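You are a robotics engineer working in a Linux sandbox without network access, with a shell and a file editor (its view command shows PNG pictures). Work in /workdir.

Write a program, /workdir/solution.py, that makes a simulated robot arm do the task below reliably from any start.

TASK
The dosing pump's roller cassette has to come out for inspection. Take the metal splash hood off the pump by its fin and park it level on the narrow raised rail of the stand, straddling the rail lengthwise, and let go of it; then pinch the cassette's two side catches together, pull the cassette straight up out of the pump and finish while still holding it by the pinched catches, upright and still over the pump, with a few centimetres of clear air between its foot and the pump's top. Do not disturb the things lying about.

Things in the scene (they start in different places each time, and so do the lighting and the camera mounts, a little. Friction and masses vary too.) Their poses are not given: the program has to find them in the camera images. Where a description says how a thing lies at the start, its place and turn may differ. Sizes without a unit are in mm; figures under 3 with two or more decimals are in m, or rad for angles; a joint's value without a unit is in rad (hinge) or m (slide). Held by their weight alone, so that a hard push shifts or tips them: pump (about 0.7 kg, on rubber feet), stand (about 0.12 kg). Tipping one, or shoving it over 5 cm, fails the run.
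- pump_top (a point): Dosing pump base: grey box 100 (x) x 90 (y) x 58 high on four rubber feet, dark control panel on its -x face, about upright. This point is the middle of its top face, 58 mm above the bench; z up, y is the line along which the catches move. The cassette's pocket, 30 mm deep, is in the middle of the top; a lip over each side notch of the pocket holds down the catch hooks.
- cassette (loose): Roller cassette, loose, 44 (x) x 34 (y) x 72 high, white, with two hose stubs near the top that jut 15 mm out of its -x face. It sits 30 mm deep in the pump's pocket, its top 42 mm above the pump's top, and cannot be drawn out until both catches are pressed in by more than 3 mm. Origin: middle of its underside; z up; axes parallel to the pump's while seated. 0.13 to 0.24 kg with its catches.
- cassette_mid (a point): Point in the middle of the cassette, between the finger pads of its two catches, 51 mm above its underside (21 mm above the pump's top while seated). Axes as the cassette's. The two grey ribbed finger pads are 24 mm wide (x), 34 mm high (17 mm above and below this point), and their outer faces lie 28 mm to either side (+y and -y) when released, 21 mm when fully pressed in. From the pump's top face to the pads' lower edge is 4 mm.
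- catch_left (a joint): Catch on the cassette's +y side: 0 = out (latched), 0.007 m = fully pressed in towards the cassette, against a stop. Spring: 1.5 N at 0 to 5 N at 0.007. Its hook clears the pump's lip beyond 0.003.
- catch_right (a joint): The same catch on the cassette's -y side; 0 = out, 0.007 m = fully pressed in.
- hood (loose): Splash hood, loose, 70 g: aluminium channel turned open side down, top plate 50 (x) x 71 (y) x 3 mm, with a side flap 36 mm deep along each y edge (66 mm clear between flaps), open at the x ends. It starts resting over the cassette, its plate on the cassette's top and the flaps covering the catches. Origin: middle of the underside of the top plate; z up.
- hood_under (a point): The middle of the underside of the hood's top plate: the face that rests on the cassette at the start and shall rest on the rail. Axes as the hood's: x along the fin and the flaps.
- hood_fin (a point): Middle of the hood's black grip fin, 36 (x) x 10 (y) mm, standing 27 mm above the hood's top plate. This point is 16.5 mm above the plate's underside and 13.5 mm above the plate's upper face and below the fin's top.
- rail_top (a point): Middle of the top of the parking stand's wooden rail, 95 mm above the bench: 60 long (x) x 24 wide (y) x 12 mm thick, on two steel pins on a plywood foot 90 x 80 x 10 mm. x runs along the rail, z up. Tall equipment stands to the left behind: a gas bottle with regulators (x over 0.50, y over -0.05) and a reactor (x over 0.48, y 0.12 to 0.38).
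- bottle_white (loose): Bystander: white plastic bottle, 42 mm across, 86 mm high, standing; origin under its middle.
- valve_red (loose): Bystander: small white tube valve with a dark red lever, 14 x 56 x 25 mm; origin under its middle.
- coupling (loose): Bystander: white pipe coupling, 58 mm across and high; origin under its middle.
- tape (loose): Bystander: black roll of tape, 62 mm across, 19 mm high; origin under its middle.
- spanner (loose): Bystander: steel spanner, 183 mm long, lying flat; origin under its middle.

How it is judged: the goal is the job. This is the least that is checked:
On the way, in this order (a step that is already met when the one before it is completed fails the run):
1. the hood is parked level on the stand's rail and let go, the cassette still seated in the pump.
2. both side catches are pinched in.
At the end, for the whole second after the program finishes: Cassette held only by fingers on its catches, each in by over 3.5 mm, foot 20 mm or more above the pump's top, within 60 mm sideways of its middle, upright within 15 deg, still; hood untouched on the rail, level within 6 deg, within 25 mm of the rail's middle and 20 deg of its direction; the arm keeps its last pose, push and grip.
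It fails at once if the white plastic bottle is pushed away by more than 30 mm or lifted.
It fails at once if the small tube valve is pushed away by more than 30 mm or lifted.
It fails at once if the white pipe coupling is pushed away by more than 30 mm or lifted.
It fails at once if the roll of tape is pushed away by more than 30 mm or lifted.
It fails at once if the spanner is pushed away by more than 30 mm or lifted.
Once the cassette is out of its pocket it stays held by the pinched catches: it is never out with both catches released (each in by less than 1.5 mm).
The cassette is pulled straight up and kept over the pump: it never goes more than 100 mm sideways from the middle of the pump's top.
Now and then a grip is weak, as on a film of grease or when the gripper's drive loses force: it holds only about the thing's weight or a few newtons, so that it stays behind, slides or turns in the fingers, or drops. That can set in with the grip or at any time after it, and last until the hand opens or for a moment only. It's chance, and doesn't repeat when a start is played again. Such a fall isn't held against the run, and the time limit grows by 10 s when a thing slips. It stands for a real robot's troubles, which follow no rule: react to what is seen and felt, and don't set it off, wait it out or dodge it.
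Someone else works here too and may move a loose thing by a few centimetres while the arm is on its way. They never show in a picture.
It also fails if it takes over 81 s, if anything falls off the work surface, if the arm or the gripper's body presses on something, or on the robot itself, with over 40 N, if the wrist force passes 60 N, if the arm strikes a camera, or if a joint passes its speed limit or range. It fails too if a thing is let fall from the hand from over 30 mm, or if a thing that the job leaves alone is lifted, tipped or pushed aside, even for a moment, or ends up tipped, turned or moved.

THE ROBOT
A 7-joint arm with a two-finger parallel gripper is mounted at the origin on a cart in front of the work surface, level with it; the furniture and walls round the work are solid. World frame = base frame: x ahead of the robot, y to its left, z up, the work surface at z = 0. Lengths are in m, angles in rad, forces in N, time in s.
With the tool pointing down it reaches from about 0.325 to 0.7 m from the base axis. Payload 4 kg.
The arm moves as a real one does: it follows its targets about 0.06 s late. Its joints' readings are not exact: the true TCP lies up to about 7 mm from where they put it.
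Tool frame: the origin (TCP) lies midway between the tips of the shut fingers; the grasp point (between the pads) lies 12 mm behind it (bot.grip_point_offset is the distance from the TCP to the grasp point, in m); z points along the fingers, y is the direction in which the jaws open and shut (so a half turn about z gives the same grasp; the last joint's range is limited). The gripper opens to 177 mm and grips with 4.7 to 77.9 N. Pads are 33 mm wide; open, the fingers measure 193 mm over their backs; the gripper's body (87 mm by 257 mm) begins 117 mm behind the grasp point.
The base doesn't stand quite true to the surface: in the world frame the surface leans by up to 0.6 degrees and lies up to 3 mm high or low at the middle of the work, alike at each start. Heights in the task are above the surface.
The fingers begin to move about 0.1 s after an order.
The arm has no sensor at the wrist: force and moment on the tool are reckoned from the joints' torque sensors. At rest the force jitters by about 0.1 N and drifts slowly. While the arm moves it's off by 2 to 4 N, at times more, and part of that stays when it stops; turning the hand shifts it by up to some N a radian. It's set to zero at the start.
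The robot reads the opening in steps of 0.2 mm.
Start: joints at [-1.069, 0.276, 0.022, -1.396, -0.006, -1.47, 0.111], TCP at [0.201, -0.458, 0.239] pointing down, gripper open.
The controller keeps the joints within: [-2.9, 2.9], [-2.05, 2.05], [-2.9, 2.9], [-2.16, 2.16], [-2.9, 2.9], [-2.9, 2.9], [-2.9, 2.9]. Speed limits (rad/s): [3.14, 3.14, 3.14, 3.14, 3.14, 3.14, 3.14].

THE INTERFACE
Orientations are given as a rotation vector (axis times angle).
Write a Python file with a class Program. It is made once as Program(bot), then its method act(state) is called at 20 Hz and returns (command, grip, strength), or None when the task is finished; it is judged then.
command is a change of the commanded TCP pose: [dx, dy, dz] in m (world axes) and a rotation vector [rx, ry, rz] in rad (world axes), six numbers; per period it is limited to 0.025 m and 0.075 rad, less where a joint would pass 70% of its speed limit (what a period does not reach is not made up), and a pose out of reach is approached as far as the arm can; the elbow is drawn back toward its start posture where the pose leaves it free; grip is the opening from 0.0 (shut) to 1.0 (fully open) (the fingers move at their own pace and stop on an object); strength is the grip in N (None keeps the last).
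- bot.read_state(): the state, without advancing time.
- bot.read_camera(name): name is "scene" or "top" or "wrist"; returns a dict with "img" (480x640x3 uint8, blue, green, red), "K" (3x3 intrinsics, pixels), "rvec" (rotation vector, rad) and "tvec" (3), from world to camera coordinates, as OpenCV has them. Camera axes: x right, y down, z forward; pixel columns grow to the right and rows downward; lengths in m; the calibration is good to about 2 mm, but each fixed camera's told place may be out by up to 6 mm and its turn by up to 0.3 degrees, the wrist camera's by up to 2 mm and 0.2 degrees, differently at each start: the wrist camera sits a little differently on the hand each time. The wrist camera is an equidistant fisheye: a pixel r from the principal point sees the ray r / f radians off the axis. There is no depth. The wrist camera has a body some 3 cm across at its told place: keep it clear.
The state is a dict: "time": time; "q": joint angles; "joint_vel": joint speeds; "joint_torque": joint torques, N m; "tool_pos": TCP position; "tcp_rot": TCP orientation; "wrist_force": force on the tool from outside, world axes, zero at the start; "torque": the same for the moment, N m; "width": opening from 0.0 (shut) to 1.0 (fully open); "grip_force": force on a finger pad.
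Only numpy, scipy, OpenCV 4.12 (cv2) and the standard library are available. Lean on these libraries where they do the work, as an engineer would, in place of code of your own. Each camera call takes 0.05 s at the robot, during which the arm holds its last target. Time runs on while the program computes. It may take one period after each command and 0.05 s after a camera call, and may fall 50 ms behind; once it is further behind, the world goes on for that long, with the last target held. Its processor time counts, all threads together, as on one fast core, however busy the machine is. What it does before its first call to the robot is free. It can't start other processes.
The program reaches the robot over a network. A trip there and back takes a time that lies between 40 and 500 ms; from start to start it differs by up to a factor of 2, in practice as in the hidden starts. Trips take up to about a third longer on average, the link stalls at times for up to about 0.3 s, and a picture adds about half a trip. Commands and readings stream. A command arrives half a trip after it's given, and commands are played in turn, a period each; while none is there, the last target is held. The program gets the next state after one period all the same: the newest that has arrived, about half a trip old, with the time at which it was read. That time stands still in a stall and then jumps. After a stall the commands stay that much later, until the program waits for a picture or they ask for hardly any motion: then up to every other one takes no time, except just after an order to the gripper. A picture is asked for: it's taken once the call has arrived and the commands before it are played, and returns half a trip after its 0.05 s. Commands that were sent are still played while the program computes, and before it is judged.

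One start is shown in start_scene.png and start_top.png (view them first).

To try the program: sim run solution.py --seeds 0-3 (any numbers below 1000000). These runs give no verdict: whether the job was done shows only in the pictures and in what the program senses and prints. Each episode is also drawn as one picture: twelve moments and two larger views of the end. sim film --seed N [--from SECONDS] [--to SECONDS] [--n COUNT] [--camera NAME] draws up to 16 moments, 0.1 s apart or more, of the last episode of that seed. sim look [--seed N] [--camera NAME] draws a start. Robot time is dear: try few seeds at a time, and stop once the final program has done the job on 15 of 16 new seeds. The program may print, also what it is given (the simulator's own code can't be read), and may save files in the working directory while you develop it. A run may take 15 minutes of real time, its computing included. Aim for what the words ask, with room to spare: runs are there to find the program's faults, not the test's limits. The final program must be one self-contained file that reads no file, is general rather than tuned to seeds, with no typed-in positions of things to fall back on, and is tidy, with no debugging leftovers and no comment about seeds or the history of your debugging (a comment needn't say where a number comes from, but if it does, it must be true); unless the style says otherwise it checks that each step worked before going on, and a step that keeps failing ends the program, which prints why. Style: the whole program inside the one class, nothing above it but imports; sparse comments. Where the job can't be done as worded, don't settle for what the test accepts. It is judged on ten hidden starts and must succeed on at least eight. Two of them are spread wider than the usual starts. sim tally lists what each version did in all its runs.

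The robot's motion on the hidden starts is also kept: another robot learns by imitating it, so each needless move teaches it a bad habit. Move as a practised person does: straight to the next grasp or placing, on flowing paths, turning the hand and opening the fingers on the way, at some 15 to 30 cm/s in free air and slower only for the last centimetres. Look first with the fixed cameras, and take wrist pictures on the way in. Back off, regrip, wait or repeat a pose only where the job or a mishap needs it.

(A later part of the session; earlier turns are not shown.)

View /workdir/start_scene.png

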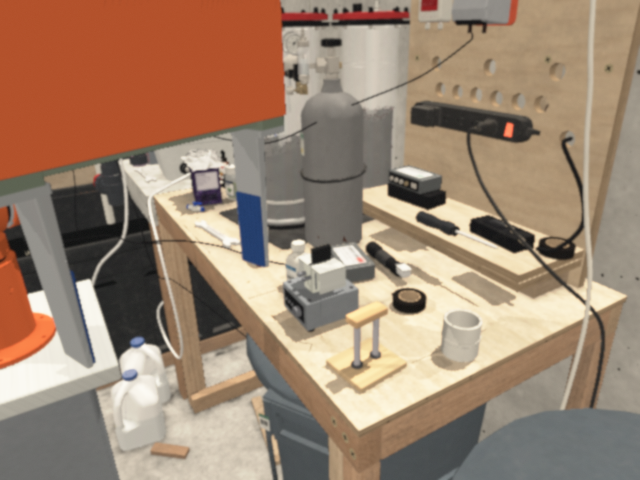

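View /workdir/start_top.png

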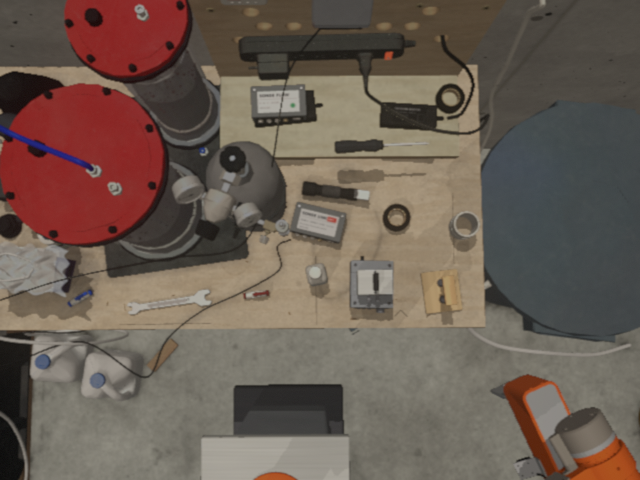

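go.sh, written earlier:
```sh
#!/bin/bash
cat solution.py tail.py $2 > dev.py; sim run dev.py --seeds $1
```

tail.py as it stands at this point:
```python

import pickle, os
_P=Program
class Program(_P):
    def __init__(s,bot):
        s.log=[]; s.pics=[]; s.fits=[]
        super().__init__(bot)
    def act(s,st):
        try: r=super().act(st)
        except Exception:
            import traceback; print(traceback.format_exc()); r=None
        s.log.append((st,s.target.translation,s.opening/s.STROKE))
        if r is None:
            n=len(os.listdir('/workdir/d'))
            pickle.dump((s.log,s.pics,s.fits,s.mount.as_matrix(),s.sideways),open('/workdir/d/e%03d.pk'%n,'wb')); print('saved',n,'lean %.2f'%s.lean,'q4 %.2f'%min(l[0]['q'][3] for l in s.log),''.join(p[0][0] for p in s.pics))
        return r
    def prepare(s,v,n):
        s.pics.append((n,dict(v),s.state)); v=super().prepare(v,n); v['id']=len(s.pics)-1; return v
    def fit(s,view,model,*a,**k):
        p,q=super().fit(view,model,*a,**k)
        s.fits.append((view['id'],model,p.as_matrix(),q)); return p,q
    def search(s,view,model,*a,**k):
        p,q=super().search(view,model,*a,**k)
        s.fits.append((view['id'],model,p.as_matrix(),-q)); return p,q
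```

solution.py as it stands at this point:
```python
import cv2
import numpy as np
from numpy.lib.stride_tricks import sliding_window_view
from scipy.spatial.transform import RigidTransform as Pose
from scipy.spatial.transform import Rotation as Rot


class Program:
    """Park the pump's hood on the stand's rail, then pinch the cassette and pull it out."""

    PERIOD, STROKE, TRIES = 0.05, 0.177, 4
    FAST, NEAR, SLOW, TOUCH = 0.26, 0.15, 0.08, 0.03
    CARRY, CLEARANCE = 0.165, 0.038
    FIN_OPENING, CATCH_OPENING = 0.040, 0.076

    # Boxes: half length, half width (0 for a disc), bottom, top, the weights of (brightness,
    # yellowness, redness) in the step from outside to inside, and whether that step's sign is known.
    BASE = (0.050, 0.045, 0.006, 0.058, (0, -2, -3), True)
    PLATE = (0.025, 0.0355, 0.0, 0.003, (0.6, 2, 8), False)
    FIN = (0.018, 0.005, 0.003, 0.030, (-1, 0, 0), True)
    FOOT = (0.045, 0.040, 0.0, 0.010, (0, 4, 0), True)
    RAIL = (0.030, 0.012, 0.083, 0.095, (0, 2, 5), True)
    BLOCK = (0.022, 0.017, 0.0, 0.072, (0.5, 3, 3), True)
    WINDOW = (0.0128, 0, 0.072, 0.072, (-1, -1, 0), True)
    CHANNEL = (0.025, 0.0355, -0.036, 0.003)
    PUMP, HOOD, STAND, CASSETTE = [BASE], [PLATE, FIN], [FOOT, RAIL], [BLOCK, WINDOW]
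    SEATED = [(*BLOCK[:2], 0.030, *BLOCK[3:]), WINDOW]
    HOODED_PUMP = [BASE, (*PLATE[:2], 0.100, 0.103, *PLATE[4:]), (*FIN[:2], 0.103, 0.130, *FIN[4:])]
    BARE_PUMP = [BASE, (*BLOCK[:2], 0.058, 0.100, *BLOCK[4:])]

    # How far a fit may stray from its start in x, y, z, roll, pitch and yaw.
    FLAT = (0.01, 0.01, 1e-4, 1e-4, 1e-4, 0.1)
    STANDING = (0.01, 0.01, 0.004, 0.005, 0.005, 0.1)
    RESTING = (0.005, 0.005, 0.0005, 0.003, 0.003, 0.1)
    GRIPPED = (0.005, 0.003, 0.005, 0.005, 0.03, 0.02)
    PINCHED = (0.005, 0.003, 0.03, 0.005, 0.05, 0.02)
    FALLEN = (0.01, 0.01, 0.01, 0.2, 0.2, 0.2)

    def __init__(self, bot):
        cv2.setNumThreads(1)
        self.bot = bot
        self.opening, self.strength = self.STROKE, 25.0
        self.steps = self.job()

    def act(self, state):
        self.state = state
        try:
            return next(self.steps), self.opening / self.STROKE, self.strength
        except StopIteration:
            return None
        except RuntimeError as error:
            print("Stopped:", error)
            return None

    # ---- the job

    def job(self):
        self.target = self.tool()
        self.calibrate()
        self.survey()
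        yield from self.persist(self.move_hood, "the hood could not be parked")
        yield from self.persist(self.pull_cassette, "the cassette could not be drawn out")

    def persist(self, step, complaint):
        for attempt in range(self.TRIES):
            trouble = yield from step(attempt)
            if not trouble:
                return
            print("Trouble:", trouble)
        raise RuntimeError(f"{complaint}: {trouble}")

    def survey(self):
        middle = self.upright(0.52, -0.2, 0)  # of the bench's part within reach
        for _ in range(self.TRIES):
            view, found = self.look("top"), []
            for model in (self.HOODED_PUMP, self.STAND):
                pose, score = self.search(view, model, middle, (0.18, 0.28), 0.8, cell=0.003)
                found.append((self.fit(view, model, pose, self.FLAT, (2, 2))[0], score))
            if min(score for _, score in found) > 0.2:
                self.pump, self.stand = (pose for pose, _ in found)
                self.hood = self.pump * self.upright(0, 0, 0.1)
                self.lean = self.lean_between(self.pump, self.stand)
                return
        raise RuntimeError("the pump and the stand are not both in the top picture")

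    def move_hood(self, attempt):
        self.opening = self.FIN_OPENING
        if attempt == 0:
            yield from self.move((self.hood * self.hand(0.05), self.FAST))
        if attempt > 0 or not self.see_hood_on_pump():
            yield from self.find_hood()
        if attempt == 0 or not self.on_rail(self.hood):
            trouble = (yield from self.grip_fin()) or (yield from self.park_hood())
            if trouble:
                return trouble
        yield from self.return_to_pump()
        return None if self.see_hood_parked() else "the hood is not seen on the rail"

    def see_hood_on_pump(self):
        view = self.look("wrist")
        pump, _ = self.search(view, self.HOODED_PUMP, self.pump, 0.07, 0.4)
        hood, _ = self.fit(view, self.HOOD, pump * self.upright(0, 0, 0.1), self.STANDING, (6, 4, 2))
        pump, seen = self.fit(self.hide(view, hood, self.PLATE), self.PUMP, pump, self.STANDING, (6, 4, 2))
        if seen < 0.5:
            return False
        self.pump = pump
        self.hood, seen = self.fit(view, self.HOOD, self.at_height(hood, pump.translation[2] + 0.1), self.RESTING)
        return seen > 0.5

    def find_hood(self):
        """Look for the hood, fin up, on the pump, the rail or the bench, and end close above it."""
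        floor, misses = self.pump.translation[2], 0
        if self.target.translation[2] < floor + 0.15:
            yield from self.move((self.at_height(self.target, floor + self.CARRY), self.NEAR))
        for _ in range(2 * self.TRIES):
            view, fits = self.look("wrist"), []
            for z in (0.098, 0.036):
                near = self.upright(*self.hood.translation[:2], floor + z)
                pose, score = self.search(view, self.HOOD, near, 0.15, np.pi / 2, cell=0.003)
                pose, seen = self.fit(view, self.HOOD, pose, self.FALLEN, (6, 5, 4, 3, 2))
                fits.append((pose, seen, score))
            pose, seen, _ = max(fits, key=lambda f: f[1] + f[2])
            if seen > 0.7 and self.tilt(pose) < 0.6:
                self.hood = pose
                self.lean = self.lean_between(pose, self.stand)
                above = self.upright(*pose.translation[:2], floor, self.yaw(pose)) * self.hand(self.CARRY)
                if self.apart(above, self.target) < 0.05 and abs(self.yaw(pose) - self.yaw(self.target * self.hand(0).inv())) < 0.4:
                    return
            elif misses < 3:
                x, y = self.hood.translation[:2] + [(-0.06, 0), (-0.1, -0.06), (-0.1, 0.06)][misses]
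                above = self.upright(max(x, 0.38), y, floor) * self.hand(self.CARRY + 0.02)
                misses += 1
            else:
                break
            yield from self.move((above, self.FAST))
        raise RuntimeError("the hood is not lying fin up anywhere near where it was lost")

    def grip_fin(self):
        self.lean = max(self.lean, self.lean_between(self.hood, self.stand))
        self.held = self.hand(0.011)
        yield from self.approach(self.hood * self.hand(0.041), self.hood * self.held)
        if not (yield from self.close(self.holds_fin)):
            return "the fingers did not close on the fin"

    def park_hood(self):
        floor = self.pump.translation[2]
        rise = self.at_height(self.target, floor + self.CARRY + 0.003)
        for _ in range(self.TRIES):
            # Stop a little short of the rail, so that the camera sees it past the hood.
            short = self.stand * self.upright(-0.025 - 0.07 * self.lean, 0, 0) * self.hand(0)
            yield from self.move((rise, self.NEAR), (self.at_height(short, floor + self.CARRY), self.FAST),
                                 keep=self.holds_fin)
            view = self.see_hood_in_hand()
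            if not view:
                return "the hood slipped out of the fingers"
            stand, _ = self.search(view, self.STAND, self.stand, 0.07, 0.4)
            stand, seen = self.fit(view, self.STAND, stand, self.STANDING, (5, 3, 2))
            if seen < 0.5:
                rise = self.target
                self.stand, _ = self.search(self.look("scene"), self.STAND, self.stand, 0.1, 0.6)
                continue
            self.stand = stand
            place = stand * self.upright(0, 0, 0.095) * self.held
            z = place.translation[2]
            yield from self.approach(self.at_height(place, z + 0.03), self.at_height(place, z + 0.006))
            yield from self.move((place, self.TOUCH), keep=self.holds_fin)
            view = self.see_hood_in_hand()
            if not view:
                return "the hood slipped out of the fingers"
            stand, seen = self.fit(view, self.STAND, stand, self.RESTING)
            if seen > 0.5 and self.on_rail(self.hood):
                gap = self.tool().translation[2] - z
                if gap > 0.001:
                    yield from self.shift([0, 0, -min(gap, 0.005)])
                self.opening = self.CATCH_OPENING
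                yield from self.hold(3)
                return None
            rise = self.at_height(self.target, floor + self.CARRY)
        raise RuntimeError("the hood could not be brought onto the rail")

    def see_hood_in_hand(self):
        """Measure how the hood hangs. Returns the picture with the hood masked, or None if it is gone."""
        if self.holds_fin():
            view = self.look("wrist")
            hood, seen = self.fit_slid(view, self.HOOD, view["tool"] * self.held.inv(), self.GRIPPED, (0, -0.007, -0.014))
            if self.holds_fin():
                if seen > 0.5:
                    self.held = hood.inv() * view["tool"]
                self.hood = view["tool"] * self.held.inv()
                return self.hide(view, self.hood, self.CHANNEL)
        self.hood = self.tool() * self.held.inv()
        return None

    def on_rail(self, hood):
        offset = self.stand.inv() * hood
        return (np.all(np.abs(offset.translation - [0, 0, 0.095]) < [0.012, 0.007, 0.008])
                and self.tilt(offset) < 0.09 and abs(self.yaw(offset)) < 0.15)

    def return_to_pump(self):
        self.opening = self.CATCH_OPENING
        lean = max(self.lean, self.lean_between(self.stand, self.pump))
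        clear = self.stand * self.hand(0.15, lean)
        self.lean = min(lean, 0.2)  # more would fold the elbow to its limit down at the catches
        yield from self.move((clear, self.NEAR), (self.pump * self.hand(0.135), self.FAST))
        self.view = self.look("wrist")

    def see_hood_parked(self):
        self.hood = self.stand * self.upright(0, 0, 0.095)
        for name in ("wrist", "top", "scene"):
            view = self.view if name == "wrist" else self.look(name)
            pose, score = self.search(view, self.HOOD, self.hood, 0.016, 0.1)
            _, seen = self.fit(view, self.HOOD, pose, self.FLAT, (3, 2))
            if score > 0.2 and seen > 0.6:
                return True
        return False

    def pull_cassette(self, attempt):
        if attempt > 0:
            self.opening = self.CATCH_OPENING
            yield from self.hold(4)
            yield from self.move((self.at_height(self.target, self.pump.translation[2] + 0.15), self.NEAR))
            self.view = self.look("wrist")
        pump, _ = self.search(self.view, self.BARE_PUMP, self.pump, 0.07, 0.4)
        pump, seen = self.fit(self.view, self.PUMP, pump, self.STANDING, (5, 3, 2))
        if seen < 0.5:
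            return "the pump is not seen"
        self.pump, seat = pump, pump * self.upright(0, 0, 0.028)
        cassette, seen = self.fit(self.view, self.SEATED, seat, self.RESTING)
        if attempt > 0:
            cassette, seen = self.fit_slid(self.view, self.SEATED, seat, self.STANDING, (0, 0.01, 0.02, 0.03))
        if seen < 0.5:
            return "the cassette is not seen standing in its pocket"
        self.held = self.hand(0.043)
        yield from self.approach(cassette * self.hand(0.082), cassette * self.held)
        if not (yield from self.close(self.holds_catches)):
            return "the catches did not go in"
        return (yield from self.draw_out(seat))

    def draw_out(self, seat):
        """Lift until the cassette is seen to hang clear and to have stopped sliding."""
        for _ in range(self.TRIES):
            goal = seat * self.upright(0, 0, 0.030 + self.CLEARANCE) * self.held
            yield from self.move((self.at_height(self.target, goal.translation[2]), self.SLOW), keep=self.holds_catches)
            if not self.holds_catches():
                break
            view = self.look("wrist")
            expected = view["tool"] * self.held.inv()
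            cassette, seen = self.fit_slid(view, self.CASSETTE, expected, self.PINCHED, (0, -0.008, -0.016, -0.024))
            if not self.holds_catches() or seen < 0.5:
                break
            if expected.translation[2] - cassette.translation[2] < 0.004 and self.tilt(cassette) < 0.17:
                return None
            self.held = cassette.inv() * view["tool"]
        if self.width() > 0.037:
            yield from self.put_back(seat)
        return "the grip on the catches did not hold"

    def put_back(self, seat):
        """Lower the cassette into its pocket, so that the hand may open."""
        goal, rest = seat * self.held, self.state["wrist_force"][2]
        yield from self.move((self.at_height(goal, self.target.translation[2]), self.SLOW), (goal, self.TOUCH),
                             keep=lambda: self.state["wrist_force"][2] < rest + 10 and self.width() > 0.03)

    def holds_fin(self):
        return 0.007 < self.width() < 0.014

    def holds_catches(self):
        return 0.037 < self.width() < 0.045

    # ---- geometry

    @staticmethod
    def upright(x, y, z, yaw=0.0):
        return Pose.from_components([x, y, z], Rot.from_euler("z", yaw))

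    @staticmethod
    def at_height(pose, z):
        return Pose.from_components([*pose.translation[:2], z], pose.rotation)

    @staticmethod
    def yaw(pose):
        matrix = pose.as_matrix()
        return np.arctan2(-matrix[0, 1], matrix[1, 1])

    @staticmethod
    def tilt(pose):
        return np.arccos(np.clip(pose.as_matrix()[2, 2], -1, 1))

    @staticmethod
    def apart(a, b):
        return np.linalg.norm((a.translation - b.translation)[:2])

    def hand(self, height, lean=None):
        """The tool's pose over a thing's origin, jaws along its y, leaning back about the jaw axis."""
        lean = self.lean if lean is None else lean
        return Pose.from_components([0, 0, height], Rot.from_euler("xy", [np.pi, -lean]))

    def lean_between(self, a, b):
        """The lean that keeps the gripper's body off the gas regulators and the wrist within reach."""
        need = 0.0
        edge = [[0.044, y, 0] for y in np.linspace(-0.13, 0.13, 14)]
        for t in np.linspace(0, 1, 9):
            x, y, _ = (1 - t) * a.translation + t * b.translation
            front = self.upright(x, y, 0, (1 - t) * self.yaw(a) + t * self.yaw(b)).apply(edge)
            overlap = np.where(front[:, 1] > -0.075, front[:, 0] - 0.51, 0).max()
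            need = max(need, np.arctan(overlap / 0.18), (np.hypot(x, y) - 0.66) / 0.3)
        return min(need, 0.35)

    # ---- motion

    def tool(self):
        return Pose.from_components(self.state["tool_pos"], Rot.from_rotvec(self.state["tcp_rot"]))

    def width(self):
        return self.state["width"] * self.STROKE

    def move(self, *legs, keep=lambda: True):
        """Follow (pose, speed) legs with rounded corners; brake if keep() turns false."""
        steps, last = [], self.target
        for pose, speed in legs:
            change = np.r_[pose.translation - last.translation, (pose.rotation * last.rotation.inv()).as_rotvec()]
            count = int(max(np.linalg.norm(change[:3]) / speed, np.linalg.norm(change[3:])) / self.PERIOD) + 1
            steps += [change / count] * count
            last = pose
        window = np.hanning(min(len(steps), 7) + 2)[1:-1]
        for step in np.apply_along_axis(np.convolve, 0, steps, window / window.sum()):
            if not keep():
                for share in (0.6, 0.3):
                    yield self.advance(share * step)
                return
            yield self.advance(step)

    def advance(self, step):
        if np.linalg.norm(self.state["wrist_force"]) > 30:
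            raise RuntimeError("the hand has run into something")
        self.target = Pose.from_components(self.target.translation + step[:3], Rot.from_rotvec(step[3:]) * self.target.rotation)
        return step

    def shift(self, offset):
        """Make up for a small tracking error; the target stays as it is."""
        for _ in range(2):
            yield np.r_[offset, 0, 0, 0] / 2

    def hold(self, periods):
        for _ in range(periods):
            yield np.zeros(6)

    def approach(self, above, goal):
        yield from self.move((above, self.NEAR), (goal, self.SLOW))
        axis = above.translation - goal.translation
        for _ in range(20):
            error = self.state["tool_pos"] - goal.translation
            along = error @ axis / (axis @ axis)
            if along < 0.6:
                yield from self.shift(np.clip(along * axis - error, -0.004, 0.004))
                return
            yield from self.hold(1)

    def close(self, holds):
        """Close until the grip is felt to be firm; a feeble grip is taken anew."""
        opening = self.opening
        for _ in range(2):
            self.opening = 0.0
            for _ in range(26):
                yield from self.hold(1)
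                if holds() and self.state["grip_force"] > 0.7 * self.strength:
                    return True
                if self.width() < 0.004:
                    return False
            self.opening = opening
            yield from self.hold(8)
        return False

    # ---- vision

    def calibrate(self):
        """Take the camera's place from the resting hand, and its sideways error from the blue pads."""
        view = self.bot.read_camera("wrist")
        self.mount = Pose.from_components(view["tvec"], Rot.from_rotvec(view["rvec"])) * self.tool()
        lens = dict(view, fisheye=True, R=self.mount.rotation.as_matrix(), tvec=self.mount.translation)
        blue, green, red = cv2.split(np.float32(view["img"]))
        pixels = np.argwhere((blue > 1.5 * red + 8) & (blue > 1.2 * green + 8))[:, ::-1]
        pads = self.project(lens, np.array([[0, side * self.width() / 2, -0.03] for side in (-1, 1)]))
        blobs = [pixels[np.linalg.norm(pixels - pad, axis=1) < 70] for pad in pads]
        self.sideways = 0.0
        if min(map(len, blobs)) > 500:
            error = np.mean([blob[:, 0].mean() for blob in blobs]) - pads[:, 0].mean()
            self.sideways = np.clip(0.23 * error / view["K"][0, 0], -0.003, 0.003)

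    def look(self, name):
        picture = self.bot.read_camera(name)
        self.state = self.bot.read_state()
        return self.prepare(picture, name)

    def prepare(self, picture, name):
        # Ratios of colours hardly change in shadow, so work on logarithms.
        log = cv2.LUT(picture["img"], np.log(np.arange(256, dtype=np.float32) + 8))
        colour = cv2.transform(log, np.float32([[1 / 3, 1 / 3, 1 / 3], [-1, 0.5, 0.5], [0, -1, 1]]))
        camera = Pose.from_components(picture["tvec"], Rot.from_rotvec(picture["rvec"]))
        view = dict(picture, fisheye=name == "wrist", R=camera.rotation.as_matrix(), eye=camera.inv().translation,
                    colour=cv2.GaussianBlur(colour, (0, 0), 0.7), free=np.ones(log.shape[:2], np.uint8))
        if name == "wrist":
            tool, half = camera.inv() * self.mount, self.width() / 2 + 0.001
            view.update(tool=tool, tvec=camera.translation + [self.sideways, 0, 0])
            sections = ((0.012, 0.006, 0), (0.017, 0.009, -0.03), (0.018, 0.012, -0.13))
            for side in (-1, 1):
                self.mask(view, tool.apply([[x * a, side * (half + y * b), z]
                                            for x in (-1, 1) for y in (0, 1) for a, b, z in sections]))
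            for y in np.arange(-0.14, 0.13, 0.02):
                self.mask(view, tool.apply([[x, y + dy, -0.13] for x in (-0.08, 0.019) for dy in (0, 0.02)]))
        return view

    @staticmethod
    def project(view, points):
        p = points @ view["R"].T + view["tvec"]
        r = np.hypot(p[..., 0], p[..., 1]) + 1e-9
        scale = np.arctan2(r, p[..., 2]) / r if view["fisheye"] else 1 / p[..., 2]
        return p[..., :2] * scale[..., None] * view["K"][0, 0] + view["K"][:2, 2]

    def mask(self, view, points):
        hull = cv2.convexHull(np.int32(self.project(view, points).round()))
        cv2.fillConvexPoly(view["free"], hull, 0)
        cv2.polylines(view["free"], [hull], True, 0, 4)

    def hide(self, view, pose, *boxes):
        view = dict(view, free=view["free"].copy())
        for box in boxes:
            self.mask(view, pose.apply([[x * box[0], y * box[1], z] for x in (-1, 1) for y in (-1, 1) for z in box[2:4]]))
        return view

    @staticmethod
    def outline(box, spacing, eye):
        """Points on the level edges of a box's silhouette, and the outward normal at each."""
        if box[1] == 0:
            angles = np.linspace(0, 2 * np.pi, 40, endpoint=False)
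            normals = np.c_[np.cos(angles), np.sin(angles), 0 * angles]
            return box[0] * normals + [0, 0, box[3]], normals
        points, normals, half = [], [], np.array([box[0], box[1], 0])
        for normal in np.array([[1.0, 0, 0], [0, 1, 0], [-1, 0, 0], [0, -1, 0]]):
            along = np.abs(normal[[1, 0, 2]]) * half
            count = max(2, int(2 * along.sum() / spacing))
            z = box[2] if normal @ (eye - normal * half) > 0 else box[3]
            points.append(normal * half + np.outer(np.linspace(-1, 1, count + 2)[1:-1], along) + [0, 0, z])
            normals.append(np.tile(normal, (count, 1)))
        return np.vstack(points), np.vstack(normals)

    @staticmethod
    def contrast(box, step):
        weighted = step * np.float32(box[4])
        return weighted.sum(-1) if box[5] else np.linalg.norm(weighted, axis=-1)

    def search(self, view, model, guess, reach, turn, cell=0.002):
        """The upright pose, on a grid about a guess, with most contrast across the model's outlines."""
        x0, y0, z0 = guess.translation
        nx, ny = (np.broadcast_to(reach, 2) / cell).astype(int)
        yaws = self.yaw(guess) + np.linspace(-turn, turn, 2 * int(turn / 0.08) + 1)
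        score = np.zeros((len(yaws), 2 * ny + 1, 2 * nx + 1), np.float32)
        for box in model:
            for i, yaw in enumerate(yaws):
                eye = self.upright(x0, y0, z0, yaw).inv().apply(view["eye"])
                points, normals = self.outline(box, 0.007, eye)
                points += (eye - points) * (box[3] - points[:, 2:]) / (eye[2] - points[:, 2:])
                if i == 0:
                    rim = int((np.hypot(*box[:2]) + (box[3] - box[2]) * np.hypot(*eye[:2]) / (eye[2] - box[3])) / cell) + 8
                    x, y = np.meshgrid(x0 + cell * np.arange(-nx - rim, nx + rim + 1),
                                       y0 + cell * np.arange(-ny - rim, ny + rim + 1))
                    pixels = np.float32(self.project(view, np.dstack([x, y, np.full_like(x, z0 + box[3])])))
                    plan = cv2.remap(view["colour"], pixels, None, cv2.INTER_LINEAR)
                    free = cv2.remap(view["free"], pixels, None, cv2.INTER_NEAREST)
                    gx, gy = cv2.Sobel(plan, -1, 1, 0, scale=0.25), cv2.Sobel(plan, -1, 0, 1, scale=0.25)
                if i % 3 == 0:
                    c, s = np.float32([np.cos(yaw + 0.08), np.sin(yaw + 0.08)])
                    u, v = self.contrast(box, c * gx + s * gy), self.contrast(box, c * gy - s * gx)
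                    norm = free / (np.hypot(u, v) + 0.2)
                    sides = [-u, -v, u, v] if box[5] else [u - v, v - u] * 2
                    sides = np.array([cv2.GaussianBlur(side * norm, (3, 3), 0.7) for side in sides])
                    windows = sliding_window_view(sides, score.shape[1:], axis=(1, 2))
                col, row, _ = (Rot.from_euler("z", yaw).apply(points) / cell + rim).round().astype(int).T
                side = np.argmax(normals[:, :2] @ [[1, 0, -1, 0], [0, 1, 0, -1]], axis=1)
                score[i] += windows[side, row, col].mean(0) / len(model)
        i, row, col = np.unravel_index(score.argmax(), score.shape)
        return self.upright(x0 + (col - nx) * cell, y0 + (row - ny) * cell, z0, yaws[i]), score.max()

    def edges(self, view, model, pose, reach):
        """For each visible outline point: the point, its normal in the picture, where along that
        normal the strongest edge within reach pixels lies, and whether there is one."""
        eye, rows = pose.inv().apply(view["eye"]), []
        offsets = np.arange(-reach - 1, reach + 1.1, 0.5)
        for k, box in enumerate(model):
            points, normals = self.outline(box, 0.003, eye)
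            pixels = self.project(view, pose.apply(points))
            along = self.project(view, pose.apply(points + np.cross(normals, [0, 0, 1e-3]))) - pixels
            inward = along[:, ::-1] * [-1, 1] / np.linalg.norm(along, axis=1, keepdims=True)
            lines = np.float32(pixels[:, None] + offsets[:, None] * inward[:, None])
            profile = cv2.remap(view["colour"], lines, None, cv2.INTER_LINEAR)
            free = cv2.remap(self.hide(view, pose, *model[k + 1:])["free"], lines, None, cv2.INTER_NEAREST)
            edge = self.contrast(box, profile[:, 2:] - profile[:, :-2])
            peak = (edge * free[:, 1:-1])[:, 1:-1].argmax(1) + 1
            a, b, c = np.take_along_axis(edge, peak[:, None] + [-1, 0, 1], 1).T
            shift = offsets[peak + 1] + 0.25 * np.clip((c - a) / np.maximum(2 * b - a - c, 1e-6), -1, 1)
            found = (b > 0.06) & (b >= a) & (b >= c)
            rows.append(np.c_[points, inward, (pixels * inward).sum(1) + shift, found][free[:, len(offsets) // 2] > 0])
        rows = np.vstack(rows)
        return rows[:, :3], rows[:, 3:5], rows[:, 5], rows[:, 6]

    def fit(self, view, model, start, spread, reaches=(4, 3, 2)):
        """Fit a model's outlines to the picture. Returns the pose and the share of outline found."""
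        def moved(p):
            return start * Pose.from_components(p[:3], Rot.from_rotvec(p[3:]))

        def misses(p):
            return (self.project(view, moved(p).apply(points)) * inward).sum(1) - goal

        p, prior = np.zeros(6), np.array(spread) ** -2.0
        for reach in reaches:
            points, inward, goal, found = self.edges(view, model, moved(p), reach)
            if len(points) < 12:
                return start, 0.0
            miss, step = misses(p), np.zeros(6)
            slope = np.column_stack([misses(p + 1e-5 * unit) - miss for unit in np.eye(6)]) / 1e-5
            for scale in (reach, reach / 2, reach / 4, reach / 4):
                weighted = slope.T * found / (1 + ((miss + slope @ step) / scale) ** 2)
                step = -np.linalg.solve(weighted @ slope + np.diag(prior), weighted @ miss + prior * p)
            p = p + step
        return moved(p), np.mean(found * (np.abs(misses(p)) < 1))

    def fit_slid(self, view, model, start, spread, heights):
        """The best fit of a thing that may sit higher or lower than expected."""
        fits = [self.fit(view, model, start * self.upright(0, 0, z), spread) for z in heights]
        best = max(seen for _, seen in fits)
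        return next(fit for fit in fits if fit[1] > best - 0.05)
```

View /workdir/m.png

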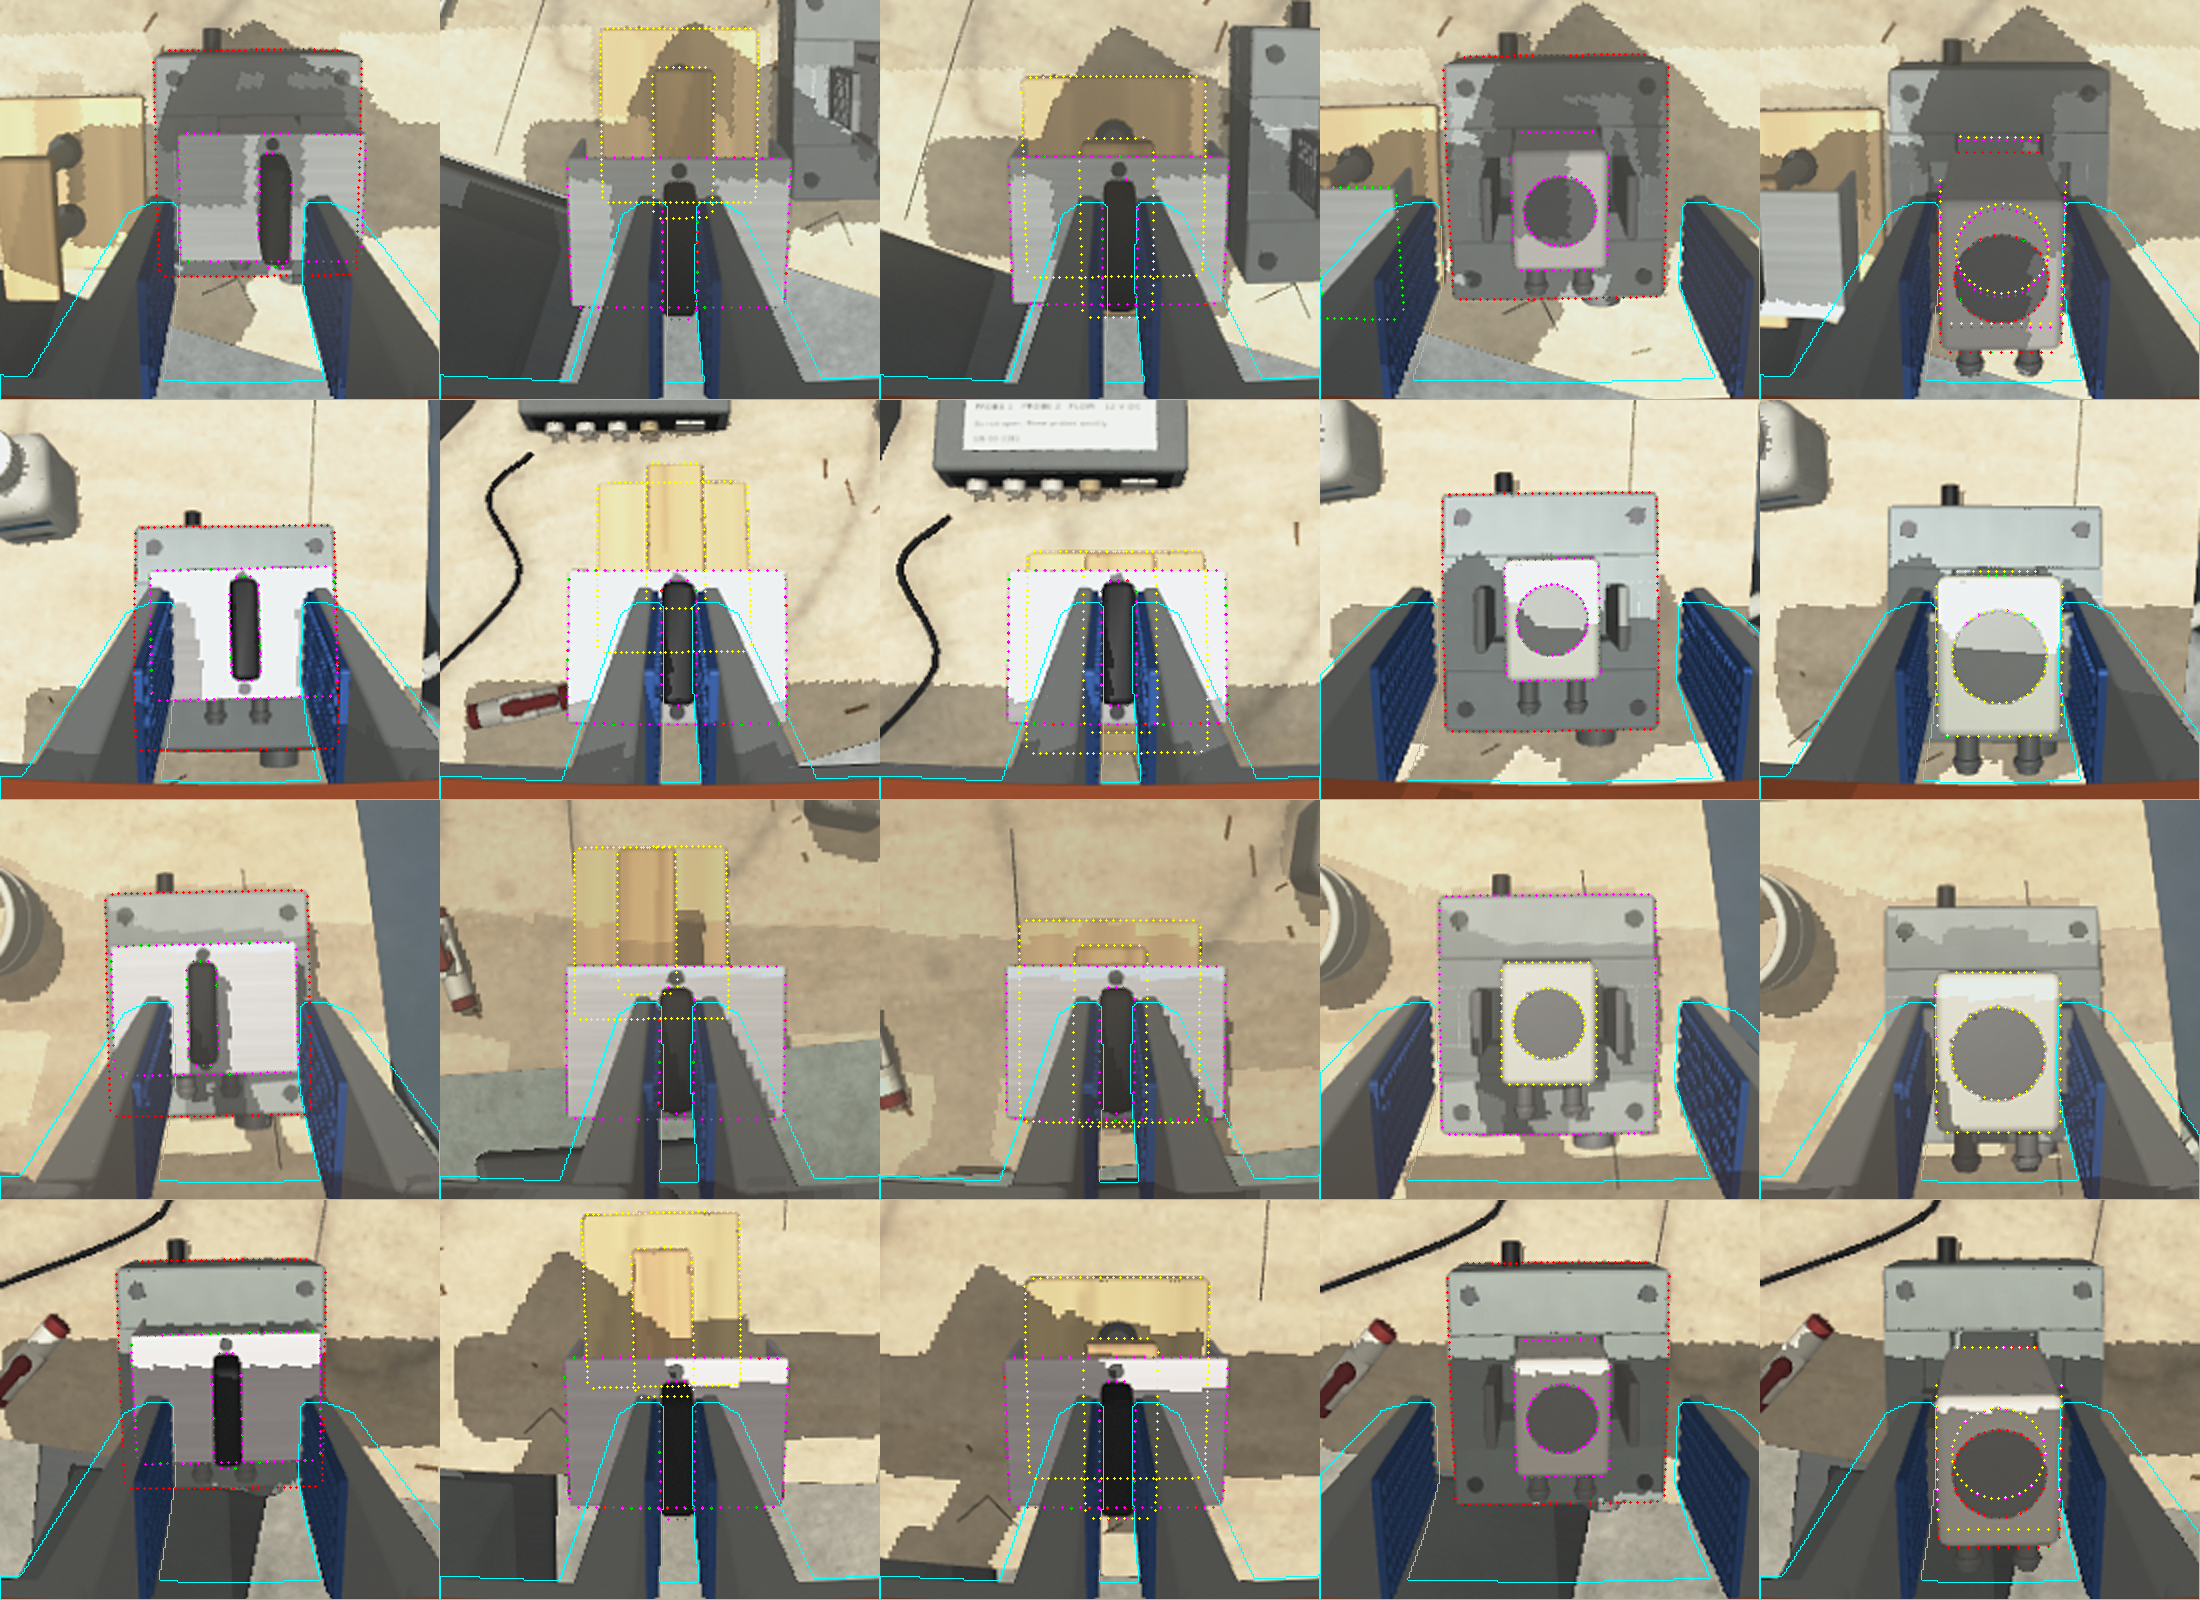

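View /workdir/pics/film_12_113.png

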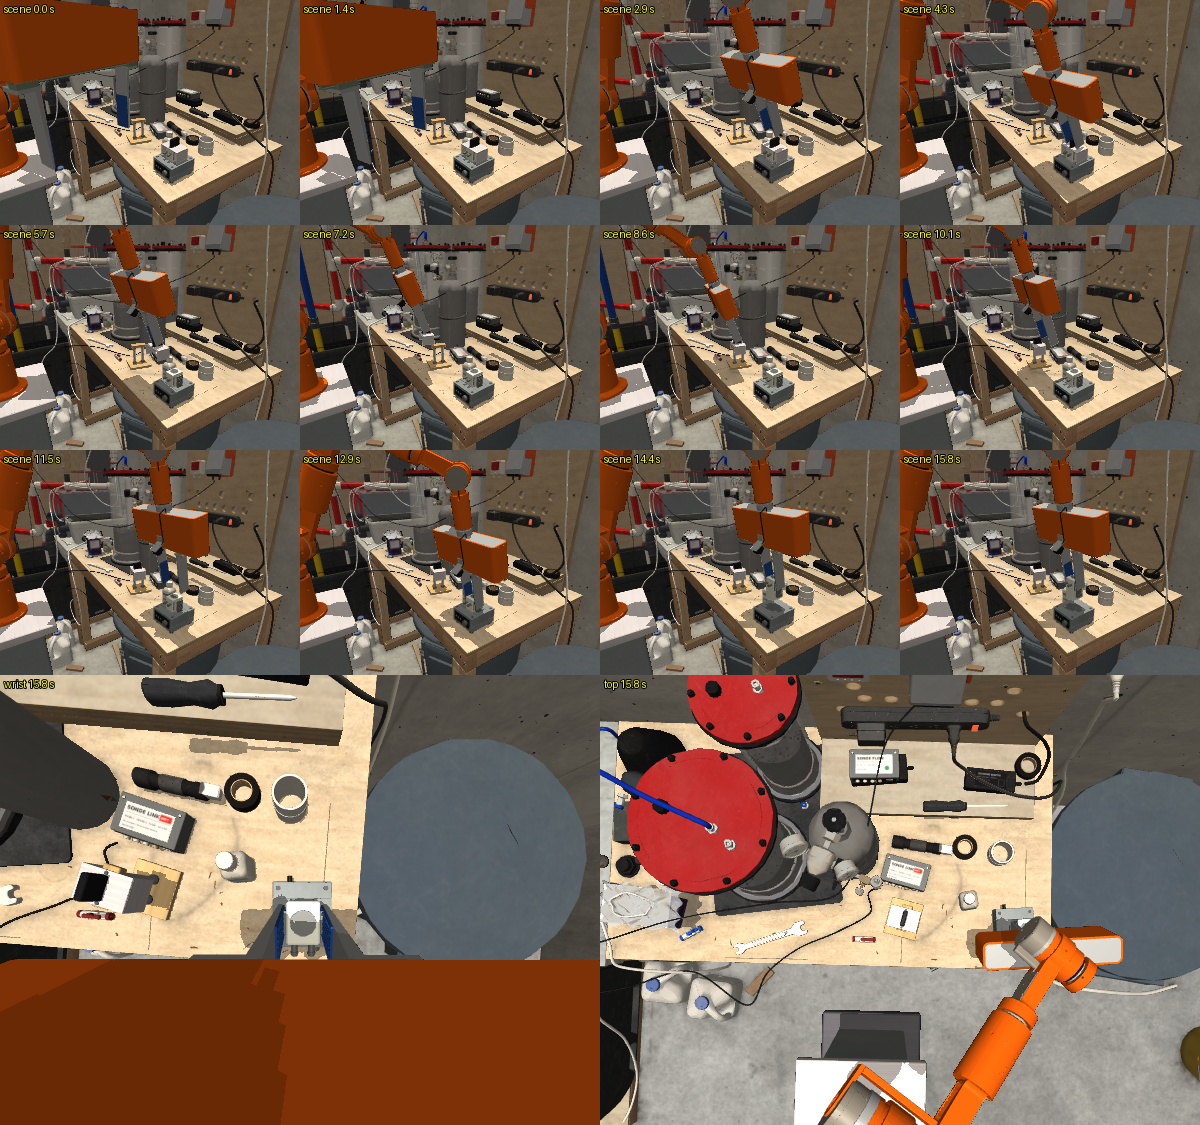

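```bash
cd /workdir; python3 - <<'E'
s=open('solution.py').read()
a=s.index("    def __init__"); b=s.index("    def holds_fin")
s=s[:a]+'''    class Mishap(Exception):
        """A step went wrong and is worth another try."""

    def __init__(self, bot):
        cv2.setNumThreads(1)
        self.bot = bot
        self.opening, self.strength = self.STROKE, self.FIRM
        self.steps = self.job()

    def act(self, state):
        self.state = state
        try:
            return next(self.steps), self.opening / self.STROKE, self.strength
        except StopIteration:
            return None
        except RuntimeError as error:
            print("Stopped:", error)
            return None

    # ---- the job

    def job(self):
        self.target = self.tool()
        self.calibrate()
        self.survey()
        yield from self.persist(self.move_hood, "the hood could not be parked")
        yield from self.persist(self.pull_cassette, "the cassette could not be drawn out")

    def persist(self, step, complaint):
        for attempt in range(self.TRIES):
            try:
                return (yield from step(attempt > 0))
            except self.Mishap as mishap:
                print("Mishap:", mishap)
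        raise RuntimeError(f"{complaint} in {self.TRIES} tries")

    def survey(self):
        middle = self.upright(0.52, -0.2, 0)  # of the part of the bench within reach
        for _ in range(self.TRIES):
            view = self.look("top")
            pump, pump_score = self.search(view, self.HOODED_PUMP, middle, (0.18, 0.28), 0.8, cell=0.003)
            stand, stand_score = self.search(view, self.STAND, middle, (0.18, 0.28), 0.8, cell=0.003)
            if min(pump_score, stand_score) > 0.2:
                self.pump, _ = self.fit(view, self.HOODED_PUMP, pump, self.FLAT, (2, 2))
                self.stand, _ = self.fit(view, self.STAND, stand, self.FLAT, (2, 2))
                self.hood = self.pump * self.upright(0, 0, 0.1)
                self.lean = self.lean_between(self.pump, self.stand)
                return
        raise RuntimeError("the pump and the stand are not both in the top picture")

    def move_hood(self, again):
        if not self.holds_fin():
            self.opening = self.FIN_OPENING
            if not again:
                yield from self.move((self.hood * self.hand(0.05), self.FAST))
            if again or not self.see_hood_on_pump():
                yield from self.find_hood()
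            if not self.on_rail():
                yield from self.grip_fin()
        if self.holds_fin():
            yield from self.carry_hood()
            yield from self.set_hood_down()
        yield from self.return_to_pump()
        self.check_hood_parked()

    def see_hood_on_pump(self):
        view = self.look("wrist")
        pump, _ = self.search(view, self.HOODED_PUMP, self.pump, 0.07, 0.4)
        hood, _ = self.fit(view, self.HOOD, pump * self.upright(0, 0, 0.1), self.STANDING, (6, 4, 2))
        pump, seen = self.fit(self.hide(view, hood, self.PLATE), self.PUMP, pump, self.STANDING, (6, 4, 2))
        if seen < 0.5:
            return False
        self.pump = pump
        self.hood, seen = self.fit(view, self.HOOD, self.at_height(hood, self.bench() + 0.1), self.RESTING)
        return seen > 0.5

    def find_hood(self):
        """Look for the hood, fin up, on the pump, the rail or the bench, and end above it."""
        if self.target.translation[2] < self.bench() + 0.145:
            yield from self.move((self.at_height(self.target, self.bench() + 0.155), self.NEAR))
        viewpoints = [(-0.06, 0), (-0.1, -0.07), (-0.1, 0.07)]
        for _ in range(2 * self.TRIES):
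            view, fits = self.look("wrist"), []
            for z in (0.098, 0.036):
                near = self.upright(*self.hood.translation[:2], self.bench() + z)
                pose, score = self.search(view, self.HOOD, near, 0.15, np.pi / 2, cell=0.003)
                fits.append((*self.fit(view, self.HOOD, pose, self.FALLEN, (6, 5, 4, 3, 2)), score))
            hood, seen, score = max(fits, key=lambda fit: fit[1] + fit[2])
            if seen > 0.7 and score > 0.2 and self.tilt(hood) < 0.6:
                self.hood, self.lean = hood, self.lean_between(hood, self.stand)
                above = self.upright(*hood.translation[:2], self.bench(), self.yaw(hood)) * self.hand(0.155)
                error = above.inv() * self.target
                if np.linalg.norm(error.translation) < 0.04 and error.rotation.magnitude() < 0.4:
                    return
            elif viewpoints:
                x, y = self.hood.translation[:2] + viewpoints.pop(0)
                above = self.upright(max(x, 0.38), y, self.bench()) * self.hand(0.18)
            else:
                break
            yield from self.move((above, self.FAST))
        raise RuntimeError("the hood is not lying fin up anywhere near where it was lost")

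    def grip_fin(self):
        self.lean = max(self.lean, self.lean_between(self.hood, self.stand))
        self.held = self.hand(0.011)
        yield from self.approach(self.hood * self.hand(0.041), self.hood * self.held)
        yield from self.close(self.holds_fin, "fin")

    def carry_hood(self):
        """Stop a little short of the rail, where the camera sees it past the hood, and find it."""
        z = self.bench() + self.CARRY
        short = self.stand * self.upright(-0.025 - 0.07 * self.lean, 0, 0) * self.hand(0)
        yield from self.move((self.at_height(self.target, z + 0.003), self.NEAR), (self.at_height(short, z), self.FAST),
                             keep=self.holds_fin)
        view = self.see_hood_in_hand()
        stand, _ = self.search(view, self.STAND, self.stand, 0.07, 0.4)
        stand, seen = self.fit(view, self.STAND, stand, self.STANDING, (5, 3, 2))
        if seen < 0.6:
            stand, score = self.search(self.look("scene"), self.STAND, self.stand, 0.1, 0.6)
            self.stand = stand if score > 0.2 else self.stand
            raise self.Mishap("the stand is not where it was")
        self.stand = stand

    def set_hood_down(self):
        rail = self.stand * self.upright(0, 0, 0.095)
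        place, z = rail * self.held, (rail * self.held).translation[2]
        yield from self.approach(self.at_height(place, z + 0.03), self.at_height(place, z + 0.006))
        unloaded = self.state["wrist_force"][2]
        yield from self.move((place, self.TOUCH), keep=self.holds_fin)
        _, seen = self.fit(self.see_hood_in_hand(), self.STAND, self.stand, self.RESTING)
        if seen < 0.5 or not self.on_rail():
            raise self.Mishap("the hood did not come down on the rail")
        if self.state["wrist_force"][2] < unloaded + 3:
            yield from self.shift([0, 0, -np.clip(self.hood.translation[2] - rail.translation[2], 0, 0.004)])
        self.opening = self.CATCH_OPENING
        yield from self.hold(3)

    def see_hood_in_hand(self):
        """Measure how the hood hangs in the fingers. Returns the picture with the hood masked."""
        if self.holds_fin():
            view = self.look("wrist")
            hood, seen = self.fit_held(view, self.HOOD, self.GRIPPED)
        if not self.holds_fin():
            self.hood = self.tool() * self.held.inv()
            raise self.Mishap("the hood slipped out of the fingers")
        if seen > 0.5:
            self.held = hood.inv() * view["tool"]
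        self.hood = view["tool"] * self.held.inv()
        return self.hide(view, self.hood, self.CHANNEL)

    def on_rail(self):
        offset = self.stand.inv() * self.hood
        return (np.all(np.abs(offset.translation - [0, 0, 0.095]) < [0.012, 0.007, 0.008])
                and self.tilt(offset) < 0.09 and abs(self.yaw(offset)) < 0.15)

    def return_to_pump(self):
        self.opening = self.CATCH_OPENING
        lean = max(self.lean, self.lean_between(self.stand, self.pump))
        self.lean = min(lean, 0.2)  # more would fold the elbow to its limit down at the catches
        yield from self.move((self.stand * self.hand(0.15, lean), self.NEAR), (self.pump * self.hand(0.135), self.FAST))
        self.view = self.look("wrist")

    def check_hood_parked(self):
        self.hood = self.stand * self.upright(0, 0, 0.095)
        for name in ("wrist", "top", "scene"):
            view = self.view if name == "wrist" else self.look(name)
            hood, score = self.search(view, self.HOOD, self.hood, 0.018, 0.1)
            if score > 0.3 and self.fit(view, self.HOOD, hood, self.FLAT, (3, 2))[1] > 0.55:
                return
        raise self.Mishap("the hood is not seen on the rail")

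    def pull_cassette(self, again):
        if again:
            self.opening, self.strength = self.CATCH_OPENING, self.FIRM
            yield from self.hold(5)
            yield from self.move((self.at_height(self.target, self.bench() + 0.145), self.NEAR))
            self.view = self.look("wrist")
        pump, _ = self.search(self.view, self.BARE_PUMP, self.pump, 0.07, 0.4)
        pump, seen = self.fit(self.view, self.PUMP, pump, self.STANDING, (5, 3, 2))
        if seen < 0.5:
            raise self.Mishap("the pump is not seen")
        self.pump, seat = pump, pump * self.upright(0, 0, 0.028)
        if again:
            fits = [self.fit(self.view, self.SEATED, seat * self.upright(0, 0, z), self.SLIPPED) for z in (0, 0.015, 0.03)]
            cassette, seen = max(fits, key=lambda fit: fit[1])
        else:
            cassette, seen = self.fit(self.view, self.SEATED, seat, self.RESTING)
        if seen < 0.5:
            raise self.Mishap("the cassette is not seen standing in its pocket")
        self.held = self.hand(0.043)
        yield from self.approach(cassette * self.hand(0.082), cassette * self.held)
        yield from self.close(self.holds_catches, "catches")
        yield from self.draw_out(seat)

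    def draw_out(self, seat):
        """Lift until the cassette is seen to hang clear, upright and without sliding."""
        clear, tolerance = seat * self.upright(0, 0, 0.030 + self.CLEARANCE), 0.003
        for _ in range(self.TRIES):
            lifted = self.at_height(self.target, (clear * self.held).translation[2])
            yield from self.move((lifted, self.SLOW), keep=self.holds_catches)
            view = self.look("wrist")
            cassette, seen = self.fit_held(view, self.CASSETTE, self.PINCHED)
            if not self.holds_catches():
                break
            if seen > 0.5:
                slid = (view["tool"] * self.held.inv()).translation[2] - cassette.translation[2]
                self.held = cassette.inv() * view["tool"]
                if self.tilt(cassette) > 0.2:
                    break
                if slid < tolerance and cassette.translation[2] > clear.translation[2] - 0.007:
                    return
                tolerance = 0.001
        if seen <= 0.5 and self.holds_catches():
            raise RuntimeError("the catches are held, but the cassette cannot be made out")
        if self.width() > 0.037:
            yield from self.put_back(seat)
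        raise self.Mishap("the grip on the catches did not hold")

    def put_back(self, seat):
        """Lower the cassette into its pocket, so that the hand may open. A light grip slides if it jams."""
        goal, unloaded = seat * self.held, self.state["wrist_force"][2]
        self.strength = self.LIGHT
        yield from self.move((self.at_height(goal, self.target.translation[2]), self.SLOW), (goal, self.TOUCH),
                             keep=lambda: self.state["wrist_force"][2] < unloaded + 9 and self.width() > 0.037)

'''+s[b:]
s=s.replace('''    FIN_OPENING, CATCH_OPENING = 0.040, 0.076
''','''    FIN_OPENING, CATCH_OPENING = 0.040, 0.076
    FIRM, LIGHT = 25.0, 10.0
''').replace("    FALLEN =","    SLIPPED = (0.005, 0.005, 0.03, 0.01, 0.15, 0.05)\n    FALLEN =")
s=s.replace('''    @staticmethod
    def apart(a, b):
        return np.linalg.norm((a.translation - b.translation)[:2])
''','''    def bench(self):
        return self.pump.translation[2]
''')
a=s.index("        for step in np.apply_along_axis"); b=s.index("    def shift")
s=s[:a]+'''        steps = np.apply_along_axis(np.convolve, 0, steps, window / window.sum())
        for i, step in enumerate(steps):
            if self.state["wrist_force"] @ step[:3] < -self.BUMP * np.linalg.norm(step[:3]):
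                yield from map(self.advance, -steps[max(i - 10, 0):i][::-1])
                raise self.Mishap("the hand ran into something")
            if not keep():
                yield from map(self.advance, [0.6 * step, 0.3 * step])
                return
            yield self.advance(step)

    def advance(self, step):
        self.target = Pose.from_components(self.target.translation + step[:3], Rot.from_rotvec(step[3:]) * self.target.rotation)
        return step

'''+s[b:]
s=s.replace("FIRM, LIGHT = 25.0, 10.0","FIRM, LIGHT, BUMP = 25.0, 10.0, 18.0")
s=s.replace("if along < 0.6:","if along < 0.4:").replace("np.clip(along * axis - error, -0.004, 0.004)","np.clip(0.7 * (along * axis - error), -0.004, 0.004)")
a=s.index("    def close"); b=s.index("    # ---- vision")
s=s[:a]+'''    def close(self, holds, name):
        """Close until the grip is felt to be firm; a feeble grip is taken anew."""
        opening = self.opening
        for _ in range(2):
            self.opening = 0.0
            for _ in range(26):
                yield from self.hold(1)
                if holds() and self.state["grip_force"] > 0.7 * self.strength:
                    return
            self.opening = opening
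            yield from self.wait_open()
        raise self.Mishap(f"the fingers did not close firmly on the {name}")

    def wait_open(self):
        for _ in range(30):
            if self.width() > self.opening - 0.008:
                return
            yield from self.hold(1)
        raise RuntimeError("the fingers do not open")

'''+s[b:]
s=s.replace("            yield from self.hold(5)\n","            yield from self.wait_open()\n")
a=s.index("    def fit_slid")
s=s[:a]+'''    def fit_held(self, view, model, spread):
        """Fit the thing in the hand; if it is not as it was gripped, try it slid and turned."""
        best = self.fit(view, model, view["tool"] * self.held.inv(), spread)
        if best[1] > 0.8:
            return best
        for turn in (0, -0.25, 0.25):
            turned = view["tool"] * Pose.from_rotation(Rot.from_euler("y", turn)) * self.held.inv()
            for drop in (0, 0.006, 0.012, 0.018, 0.024):
                fit = self.fit(view, model, self.upright(0, 0, -drop) * turned, self.SLIPPED)
                if fit[1] > best[1] + 0.08:
                    best = fit
        return best
'''
s=s.replace("((0.012, 0.006, 0), (0.017, 0.009, -0.03)","((0.015, 0.006, 0), (0.019, 0.009, -0.03)")
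open('solution.py','w').write(s)
s=open('tail.py').read()
s=s.replace("s.log.append((st,s.target.translation,s.opening/s.STROKE))","s.log.append((dict(st,cmd=None if r is None else r[0]),s.target.translation,s.opening/s.STROKE))")
open('tail.py','w').write(s)
E
cat > inj.py <<'E'

_Q=Program
class Program(_Q):
    # plan: phase -> (periods after the phase starts, kind)
    def __init__(s,bot):
        super().__init__(bot); s.plan=dict(PLAN); s.t=None; s.weak=False
    def arm(s,k):
        if k in s.plan: s.t,s.kind=s.plan.pop(k)
    def carry_hood(s):
        s.arm('carry'); return super().carry_hood()
    def draw_out(s,seat):
        s.arm('pull'); return super().draw_out(seat)
    def survey(s):
        super().survey()
        if 'off' in s.plan:
            a,b=s.plan['off']; s.pump=s.pump*s.upright(*a); s.stand=s.stand*s.upright(*b); s.hood=s.pump*s.upright(0,0,.1)
    def act(s,st):
        r=super().act(st)
        if r is None or s.t is None: return r
        s.t-=1; c,g,f=r
        if s.kind=='drop' and -7<s.t<0: g=(0.0135 if st['width']<.15 else 0.06)/.177
        if s.kind=='ajar' and s.t<0:
            if g>0: s.t=None
            else: g=0.049/.177
        return c,g,f
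E
t(){ (echo "PLAN=$2"; cat inj.py) > x_$1.py; ./go.sh $1 x_$1.py; }
t 101 "{'carry':(1,'drop'),'pull':(17,'drop')}"; t 108 "{'carry':(17,'drop'),'pull':(14,'ajar')}"
```

```text
seed 101: ran (24.49 s, 1.12 s of it while the program computed)
  peaks (forces smoothed over 0.04 s; joint_speed as a share of its limit): {'wrist_N': 4.31, 'joint_speed': 0.17}
  printed:
    Mishap: the hood slipped out of the fingers
    Mishap: the grip on the catches did not hold
    saved 12 lean 0.09 q4 -1.78 twwwwwwwww
seed 101 drawn, picture: /workdir/pics/film_13_101.png
1 run
seed 108: ran (11.12 s, 0.99 s of it while the program computed)
  peaks (forces smoothed over 0.04 s; joint_speed as a share of its limit): {'wrist_N': 3.58, 'joint_speed': 0.2}; upsets: ['stand was moved 27 mm at 2.3 s']
  printed:
    Mishap: the hood slipped out of the fingers
    Stopped: the hood is not lying fin up anywhere near where it was lost
    saved 13 lean 0.00 q4 -1.79 twwwwww
seed 108 drawn, picture: /workdir/pics/film_14_108.png
1 run
```

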